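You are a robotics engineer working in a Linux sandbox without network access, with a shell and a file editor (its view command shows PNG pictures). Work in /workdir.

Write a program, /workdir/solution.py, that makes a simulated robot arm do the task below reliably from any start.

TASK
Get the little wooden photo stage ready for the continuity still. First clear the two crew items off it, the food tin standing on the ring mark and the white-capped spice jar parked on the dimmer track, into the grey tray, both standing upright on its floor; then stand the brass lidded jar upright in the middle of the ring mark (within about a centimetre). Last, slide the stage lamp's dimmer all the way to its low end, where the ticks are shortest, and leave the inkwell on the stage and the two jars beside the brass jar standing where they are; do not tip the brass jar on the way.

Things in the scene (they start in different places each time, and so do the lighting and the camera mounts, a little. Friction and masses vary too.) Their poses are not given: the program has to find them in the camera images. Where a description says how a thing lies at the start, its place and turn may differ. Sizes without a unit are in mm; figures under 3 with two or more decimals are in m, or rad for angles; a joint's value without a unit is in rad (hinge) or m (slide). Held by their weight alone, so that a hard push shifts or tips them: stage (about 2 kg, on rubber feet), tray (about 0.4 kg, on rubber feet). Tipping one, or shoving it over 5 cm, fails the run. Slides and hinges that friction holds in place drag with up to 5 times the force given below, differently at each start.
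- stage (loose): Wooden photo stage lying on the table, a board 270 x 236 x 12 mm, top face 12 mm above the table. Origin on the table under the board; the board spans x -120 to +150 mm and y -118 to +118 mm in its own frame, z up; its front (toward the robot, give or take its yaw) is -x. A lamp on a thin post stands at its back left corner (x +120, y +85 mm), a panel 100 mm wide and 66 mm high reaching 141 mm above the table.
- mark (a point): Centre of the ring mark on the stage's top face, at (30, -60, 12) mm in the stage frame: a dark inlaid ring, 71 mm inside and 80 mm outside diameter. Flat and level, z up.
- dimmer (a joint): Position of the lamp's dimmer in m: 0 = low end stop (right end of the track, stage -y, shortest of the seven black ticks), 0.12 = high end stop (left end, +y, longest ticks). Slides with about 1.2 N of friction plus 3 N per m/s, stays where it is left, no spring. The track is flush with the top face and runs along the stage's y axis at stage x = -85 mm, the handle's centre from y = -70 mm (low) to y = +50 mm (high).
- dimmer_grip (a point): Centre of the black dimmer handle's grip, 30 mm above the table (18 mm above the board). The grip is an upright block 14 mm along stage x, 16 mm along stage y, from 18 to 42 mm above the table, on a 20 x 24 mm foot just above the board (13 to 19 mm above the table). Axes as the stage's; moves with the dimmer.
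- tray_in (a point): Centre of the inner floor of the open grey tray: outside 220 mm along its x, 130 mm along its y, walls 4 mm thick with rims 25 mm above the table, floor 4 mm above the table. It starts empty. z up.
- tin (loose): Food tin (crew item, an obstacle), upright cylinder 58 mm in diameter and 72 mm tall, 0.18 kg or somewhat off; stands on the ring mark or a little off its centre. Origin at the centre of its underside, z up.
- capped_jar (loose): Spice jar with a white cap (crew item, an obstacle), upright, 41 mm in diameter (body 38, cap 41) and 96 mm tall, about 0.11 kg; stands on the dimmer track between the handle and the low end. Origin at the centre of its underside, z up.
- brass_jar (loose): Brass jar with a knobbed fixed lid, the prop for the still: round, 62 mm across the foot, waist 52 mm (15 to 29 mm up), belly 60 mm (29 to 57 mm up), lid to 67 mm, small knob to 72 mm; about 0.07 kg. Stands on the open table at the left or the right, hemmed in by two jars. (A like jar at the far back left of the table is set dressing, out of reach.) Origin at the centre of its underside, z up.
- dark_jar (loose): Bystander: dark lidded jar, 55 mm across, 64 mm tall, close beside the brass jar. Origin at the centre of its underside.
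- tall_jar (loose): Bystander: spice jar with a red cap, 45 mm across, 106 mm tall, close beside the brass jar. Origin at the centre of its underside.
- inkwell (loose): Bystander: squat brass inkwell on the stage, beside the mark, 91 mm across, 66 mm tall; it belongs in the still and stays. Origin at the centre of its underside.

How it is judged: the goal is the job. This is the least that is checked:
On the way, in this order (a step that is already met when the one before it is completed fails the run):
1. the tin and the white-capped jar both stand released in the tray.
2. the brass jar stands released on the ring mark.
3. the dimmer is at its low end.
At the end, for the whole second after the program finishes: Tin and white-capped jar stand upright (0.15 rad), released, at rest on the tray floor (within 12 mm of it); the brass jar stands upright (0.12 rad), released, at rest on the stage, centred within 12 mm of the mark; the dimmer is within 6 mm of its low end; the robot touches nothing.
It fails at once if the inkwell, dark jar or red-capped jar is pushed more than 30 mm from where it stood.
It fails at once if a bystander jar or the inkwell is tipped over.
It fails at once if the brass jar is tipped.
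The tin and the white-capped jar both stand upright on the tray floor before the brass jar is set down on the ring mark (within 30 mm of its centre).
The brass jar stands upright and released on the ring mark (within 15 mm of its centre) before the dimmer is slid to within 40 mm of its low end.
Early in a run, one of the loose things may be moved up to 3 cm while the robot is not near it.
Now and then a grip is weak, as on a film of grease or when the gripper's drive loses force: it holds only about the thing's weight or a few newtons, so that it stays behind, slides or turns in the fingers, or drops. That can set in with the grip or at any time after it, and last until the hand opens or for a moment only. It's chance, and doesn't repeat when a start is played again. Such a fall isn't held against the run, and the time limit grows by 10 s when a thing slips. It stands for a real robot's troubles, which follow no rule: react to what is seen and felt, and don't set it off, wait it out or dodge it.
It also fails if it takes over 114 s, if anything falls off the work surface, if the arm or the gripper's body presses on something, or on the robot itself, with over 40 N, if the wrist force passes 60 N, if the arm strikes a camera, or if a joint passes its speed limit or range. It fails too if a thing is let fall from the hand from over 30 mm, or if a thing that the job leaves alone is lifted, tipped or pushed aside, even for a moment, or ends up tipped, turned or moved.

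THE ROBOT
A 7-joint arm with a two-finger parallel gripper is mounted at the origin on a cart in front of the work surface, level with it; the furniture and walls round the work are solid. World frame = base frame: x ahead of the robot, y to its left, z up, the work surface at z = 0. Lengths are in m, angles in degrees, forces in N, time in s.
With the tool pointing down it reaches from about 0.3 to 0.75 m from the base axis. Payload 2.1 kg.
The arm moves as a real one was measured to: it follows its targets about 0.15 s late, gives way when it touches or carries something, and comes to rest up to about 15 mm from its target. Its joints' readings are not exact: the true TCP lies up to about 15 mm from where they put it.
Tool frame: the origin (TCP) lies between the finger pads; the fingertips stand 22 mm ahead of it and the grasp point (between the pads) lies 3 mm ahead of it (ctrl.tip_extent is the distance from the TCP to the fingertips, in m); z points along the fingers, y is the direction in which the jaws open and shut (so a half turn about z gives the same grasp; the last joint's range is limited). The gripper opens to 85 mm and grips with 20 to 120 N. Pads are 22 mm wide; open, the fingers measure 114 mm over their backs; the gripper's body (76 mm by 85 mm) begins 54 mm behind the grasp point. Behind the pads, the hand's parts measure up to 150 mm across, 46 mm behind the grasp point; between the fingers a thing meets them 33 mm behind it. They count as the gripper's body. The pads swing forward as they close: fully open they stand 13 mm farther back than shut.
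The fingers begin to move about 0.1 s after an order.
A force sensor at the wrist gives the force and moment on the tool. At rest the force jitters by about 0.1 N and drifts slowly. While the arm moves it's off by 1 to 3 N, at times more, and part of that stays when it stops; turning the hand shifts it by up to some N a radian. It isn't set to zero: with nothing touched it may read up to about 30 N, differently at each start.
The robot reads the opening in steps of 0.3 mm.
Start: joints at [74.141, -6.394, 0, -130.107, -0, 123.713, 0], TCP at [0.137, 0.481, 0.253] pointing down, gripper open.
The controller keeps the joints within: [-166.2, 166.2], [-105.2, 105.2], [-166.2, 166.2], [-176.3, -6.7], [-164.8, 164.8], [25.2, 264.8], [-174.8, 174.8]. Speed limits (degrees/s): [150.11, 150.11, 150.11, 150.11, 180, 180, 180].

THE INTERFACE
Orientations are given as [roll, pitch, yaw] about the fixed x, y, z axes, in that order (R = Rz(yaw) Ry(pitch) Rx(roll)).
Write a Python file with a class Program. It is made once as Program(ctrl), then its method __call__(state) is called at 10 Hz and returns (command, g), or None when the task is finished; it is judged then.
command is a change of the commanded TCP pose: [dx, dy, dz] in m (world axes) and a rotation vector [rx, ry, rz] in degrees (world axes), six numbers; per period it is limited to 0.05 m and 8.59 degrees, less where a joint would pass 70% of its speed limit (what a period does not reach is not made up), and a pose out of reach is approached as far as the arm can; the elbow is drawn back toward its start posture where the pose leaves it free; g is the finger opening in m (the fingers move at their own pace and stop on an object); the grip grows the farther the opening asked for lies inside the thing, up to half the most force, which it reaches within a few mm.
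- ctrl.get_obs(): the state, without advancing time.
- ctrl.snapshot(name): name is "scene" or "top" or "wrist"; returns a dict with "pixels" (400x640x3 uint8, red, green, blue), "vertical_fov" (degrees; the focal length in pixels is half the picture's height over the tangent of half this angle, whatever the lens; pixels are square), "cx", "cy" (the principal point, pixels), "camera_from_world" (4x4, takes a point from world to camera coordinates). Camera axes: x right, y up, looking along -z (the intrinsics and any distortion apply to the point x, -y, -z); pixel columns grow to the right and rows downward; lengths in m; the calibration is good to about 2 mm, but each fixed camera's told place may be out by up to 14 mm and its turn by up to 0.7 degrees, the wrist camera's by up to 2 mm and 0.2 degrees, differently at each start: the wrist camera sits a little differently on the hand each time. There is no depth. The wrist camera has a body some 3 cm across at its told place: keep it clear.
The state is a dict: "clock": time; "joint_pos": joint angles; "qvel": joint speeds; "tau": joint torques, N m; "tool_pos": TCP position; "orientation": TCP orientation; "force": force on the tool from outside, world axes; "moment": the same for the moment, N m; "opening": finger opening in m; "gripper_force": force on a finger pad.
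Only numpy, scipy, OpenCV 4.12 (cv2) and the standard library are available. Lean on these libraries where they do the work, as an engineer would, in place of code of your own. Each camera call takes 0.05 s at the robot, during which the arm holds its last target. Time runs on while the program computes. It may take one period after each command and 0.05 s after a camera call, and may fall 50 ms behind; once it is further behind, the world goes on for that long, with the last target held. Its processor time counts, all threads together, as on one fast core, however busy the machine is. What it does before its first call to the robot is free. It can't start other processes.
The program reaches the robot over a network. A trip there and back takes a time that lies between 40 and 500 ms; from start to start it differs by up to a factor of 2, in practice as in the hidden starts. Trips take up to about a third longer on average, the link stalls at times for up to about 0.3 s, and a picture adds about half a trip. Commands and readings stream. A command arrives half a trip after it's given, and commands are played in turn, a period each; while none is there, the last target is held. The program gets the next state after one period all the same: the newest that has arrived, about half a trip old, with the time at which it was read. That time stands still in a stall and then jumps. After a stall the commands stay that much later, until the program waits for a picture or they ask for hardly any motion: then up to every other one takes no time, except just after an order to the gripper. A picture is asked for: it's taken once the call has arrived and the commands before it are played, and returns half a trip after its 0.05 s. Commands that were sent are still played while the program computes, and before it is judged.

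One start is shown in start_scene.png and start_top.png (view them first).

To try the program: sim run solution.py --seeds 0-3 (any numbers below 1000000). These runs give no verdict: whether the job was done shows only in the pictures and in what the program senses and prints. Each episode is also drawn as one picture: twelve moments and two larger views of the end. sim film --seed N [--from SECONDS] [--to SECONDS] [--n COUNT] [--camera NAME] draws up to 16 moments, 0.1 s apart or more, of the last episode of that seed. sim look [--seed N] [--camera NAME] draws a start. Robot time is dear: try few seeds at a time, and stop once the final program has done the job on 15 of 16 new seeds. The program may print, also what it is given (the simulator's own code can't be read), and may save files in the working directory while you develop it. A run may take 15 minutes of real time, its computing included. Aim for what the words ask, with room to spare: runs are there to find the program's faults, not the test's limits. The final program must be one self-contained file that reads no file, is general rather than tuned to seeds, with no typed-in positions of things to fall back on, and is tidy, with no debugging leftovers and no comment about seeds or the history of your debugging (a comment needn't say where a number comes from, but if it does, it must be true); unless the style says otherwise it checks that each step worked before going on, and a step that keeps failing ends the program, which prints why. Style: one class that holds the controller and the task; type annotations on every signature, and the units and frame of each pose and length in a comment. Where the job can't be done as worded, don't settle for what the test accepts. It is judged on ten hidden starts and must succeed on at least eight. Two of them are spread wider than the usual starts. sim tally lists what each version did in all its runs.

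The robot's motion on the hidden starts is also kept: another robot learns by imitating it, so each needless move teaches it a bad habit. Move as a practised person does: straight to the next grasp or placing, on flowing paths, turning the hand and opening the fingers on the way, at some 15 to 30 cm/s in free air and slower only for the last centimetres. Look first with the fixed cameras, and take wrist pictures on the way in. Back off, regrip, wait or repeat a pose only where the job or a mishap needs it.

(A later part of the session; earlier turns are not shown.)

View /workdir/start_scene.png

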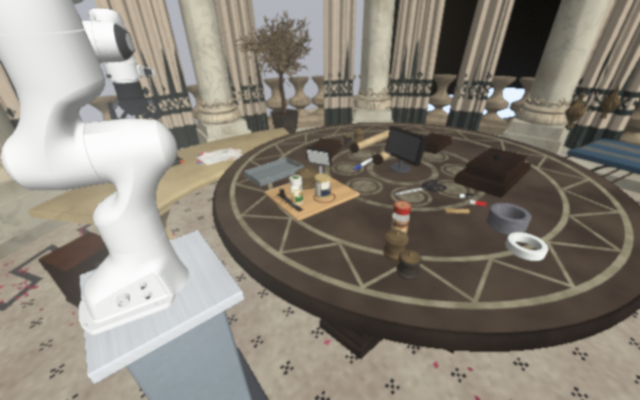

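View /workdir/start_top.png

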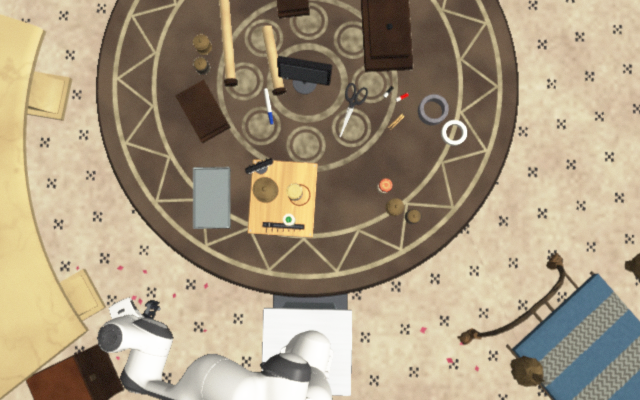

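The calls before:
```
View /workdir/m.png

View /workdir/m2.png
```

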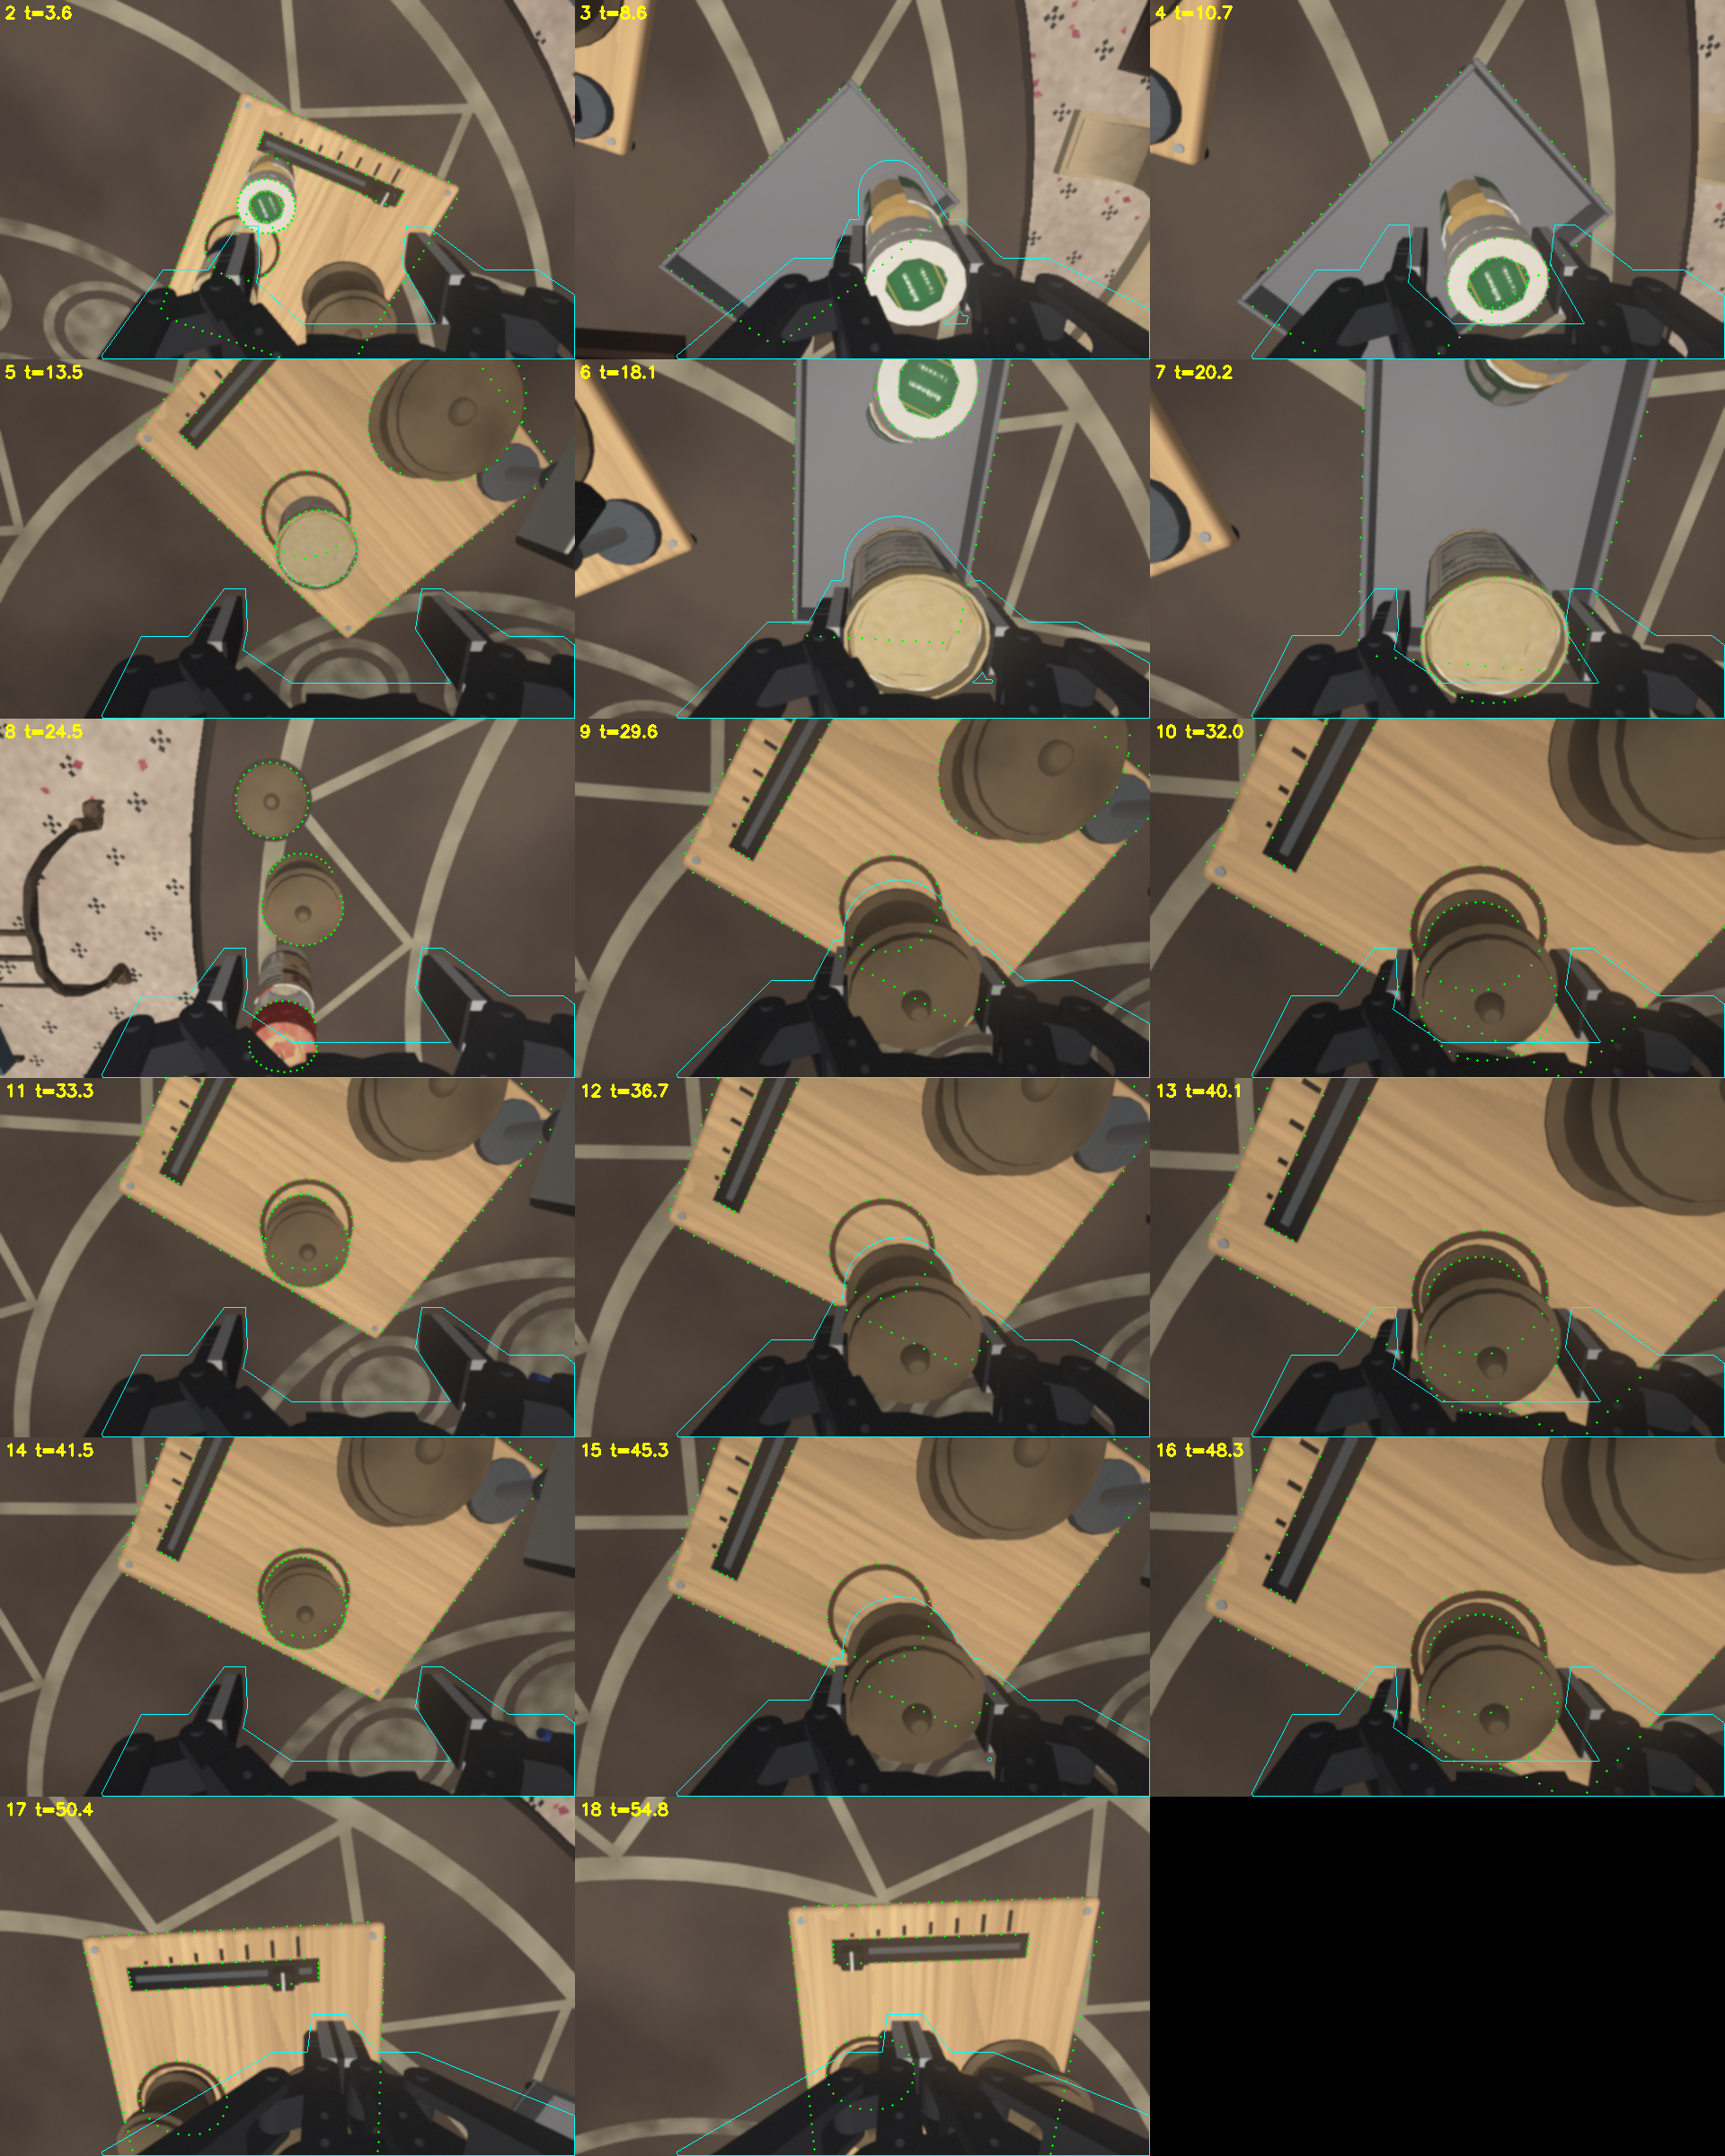

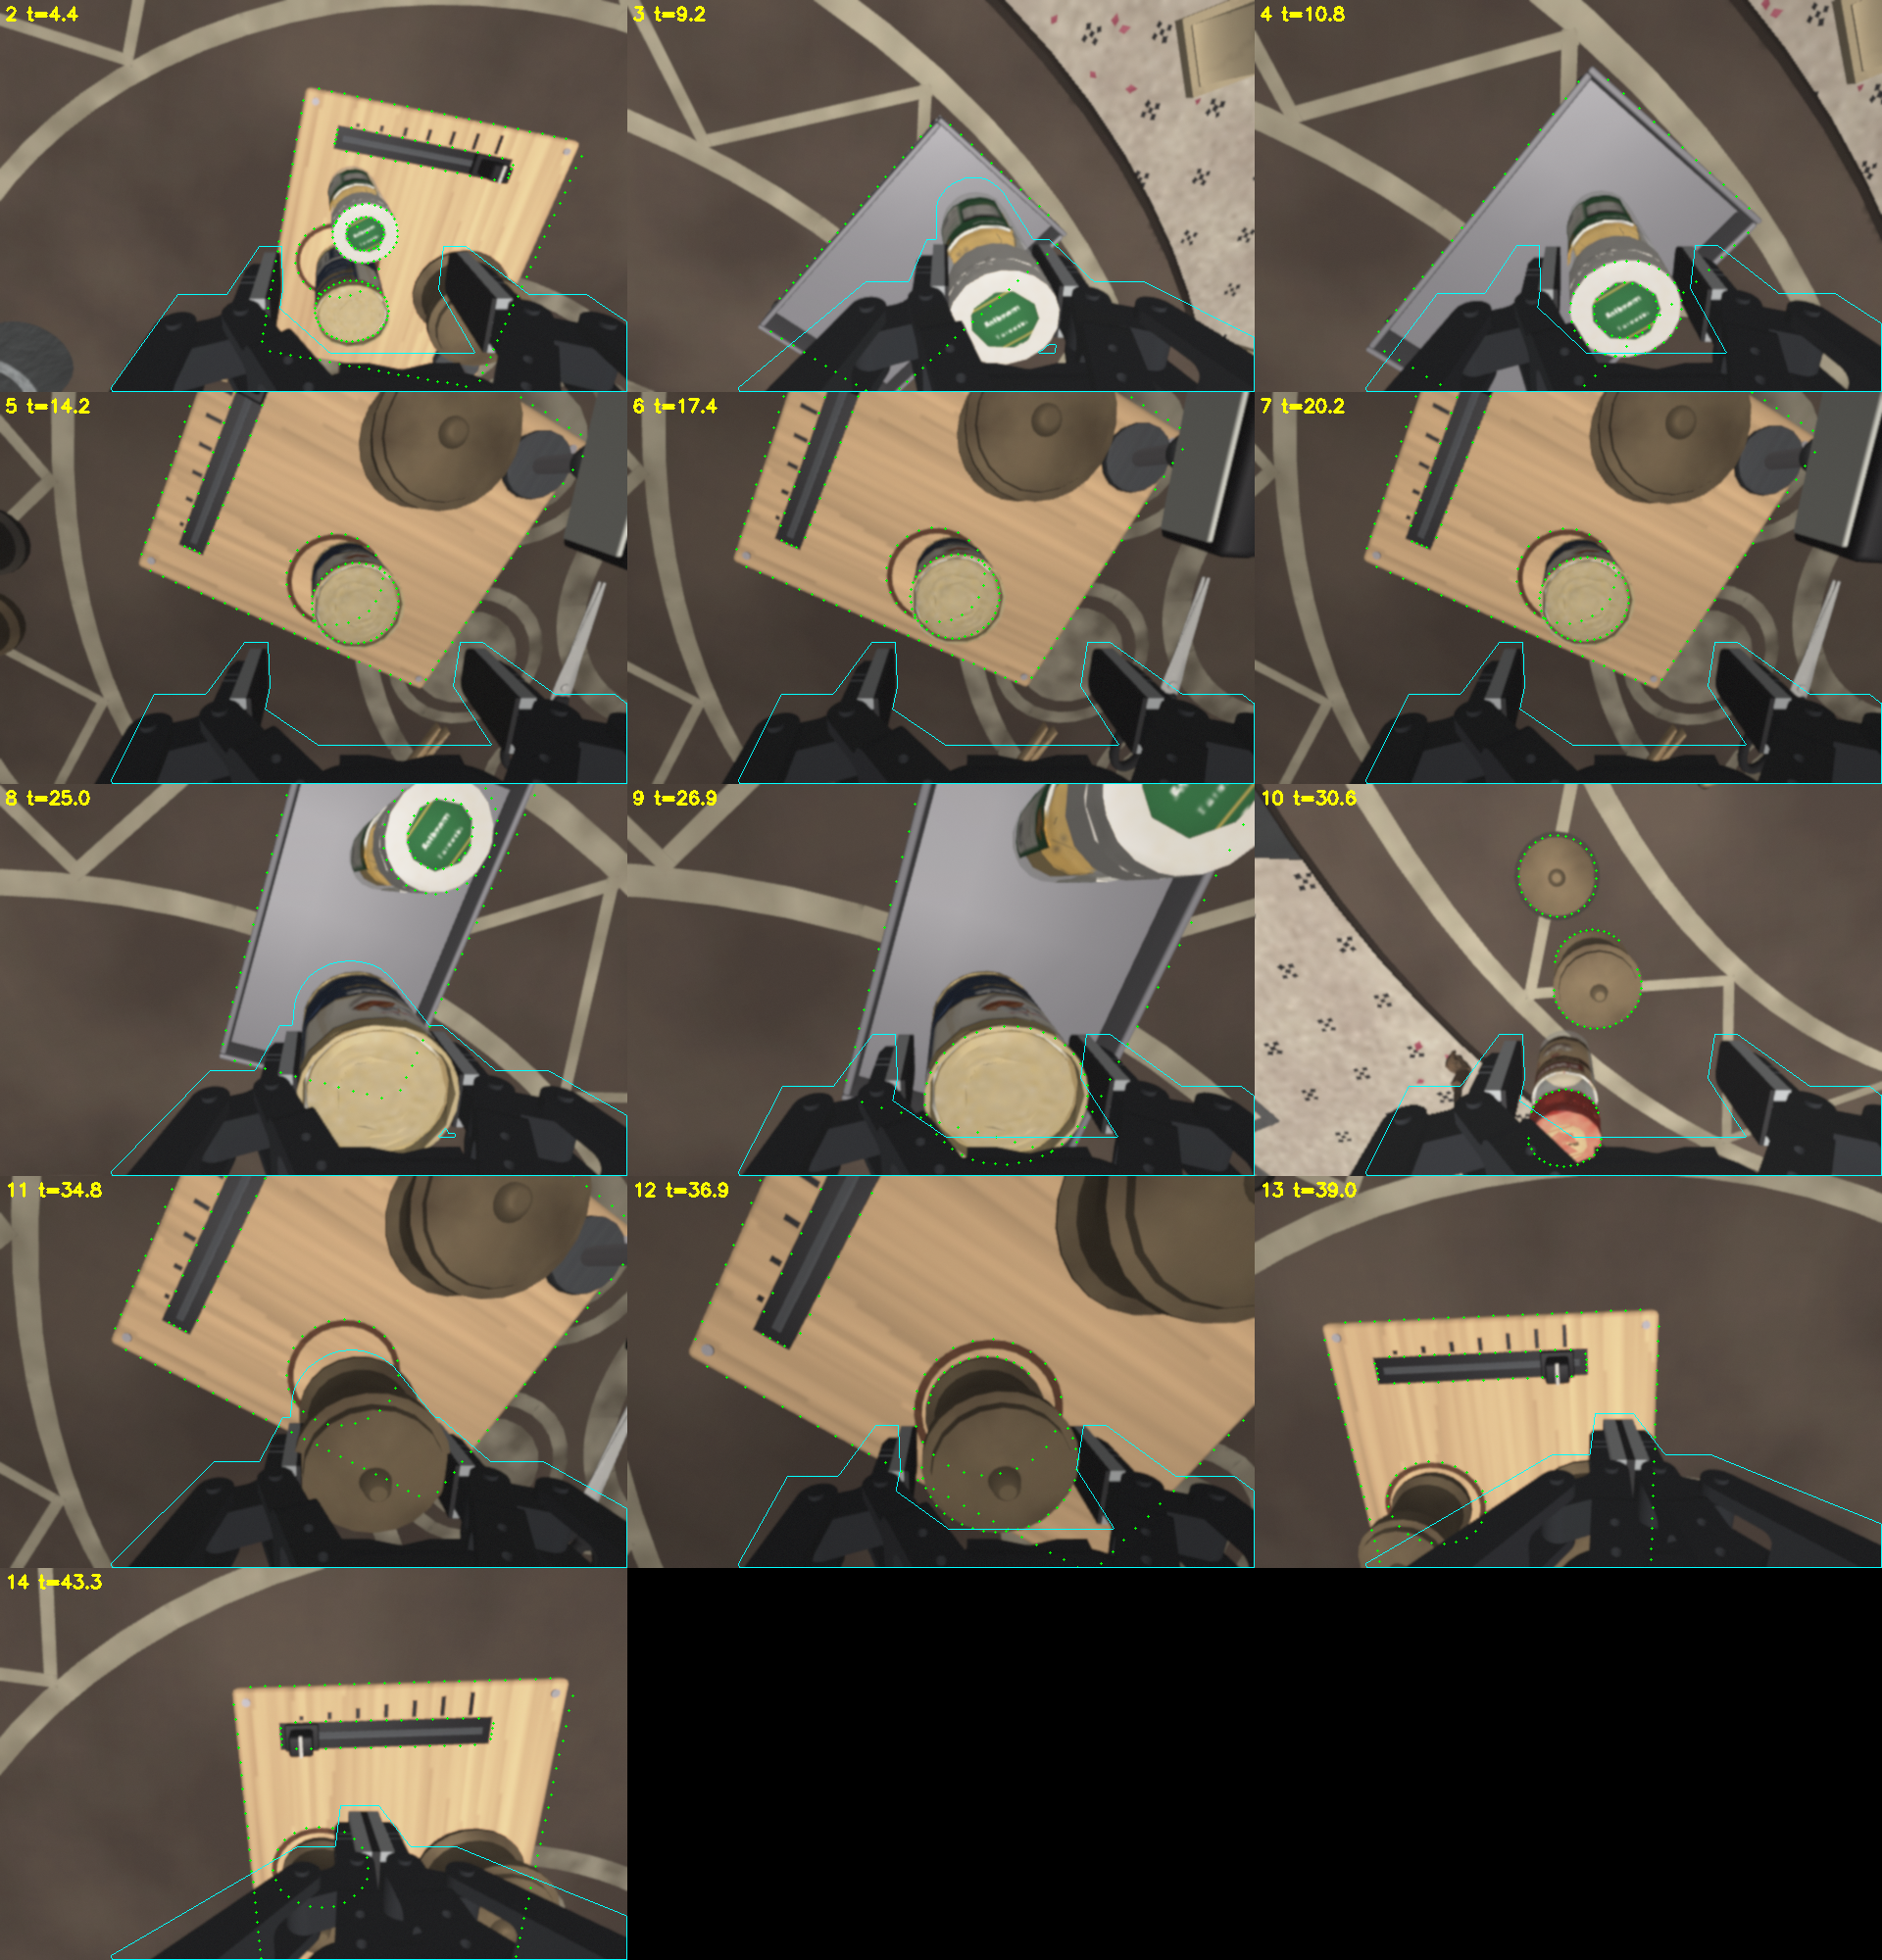

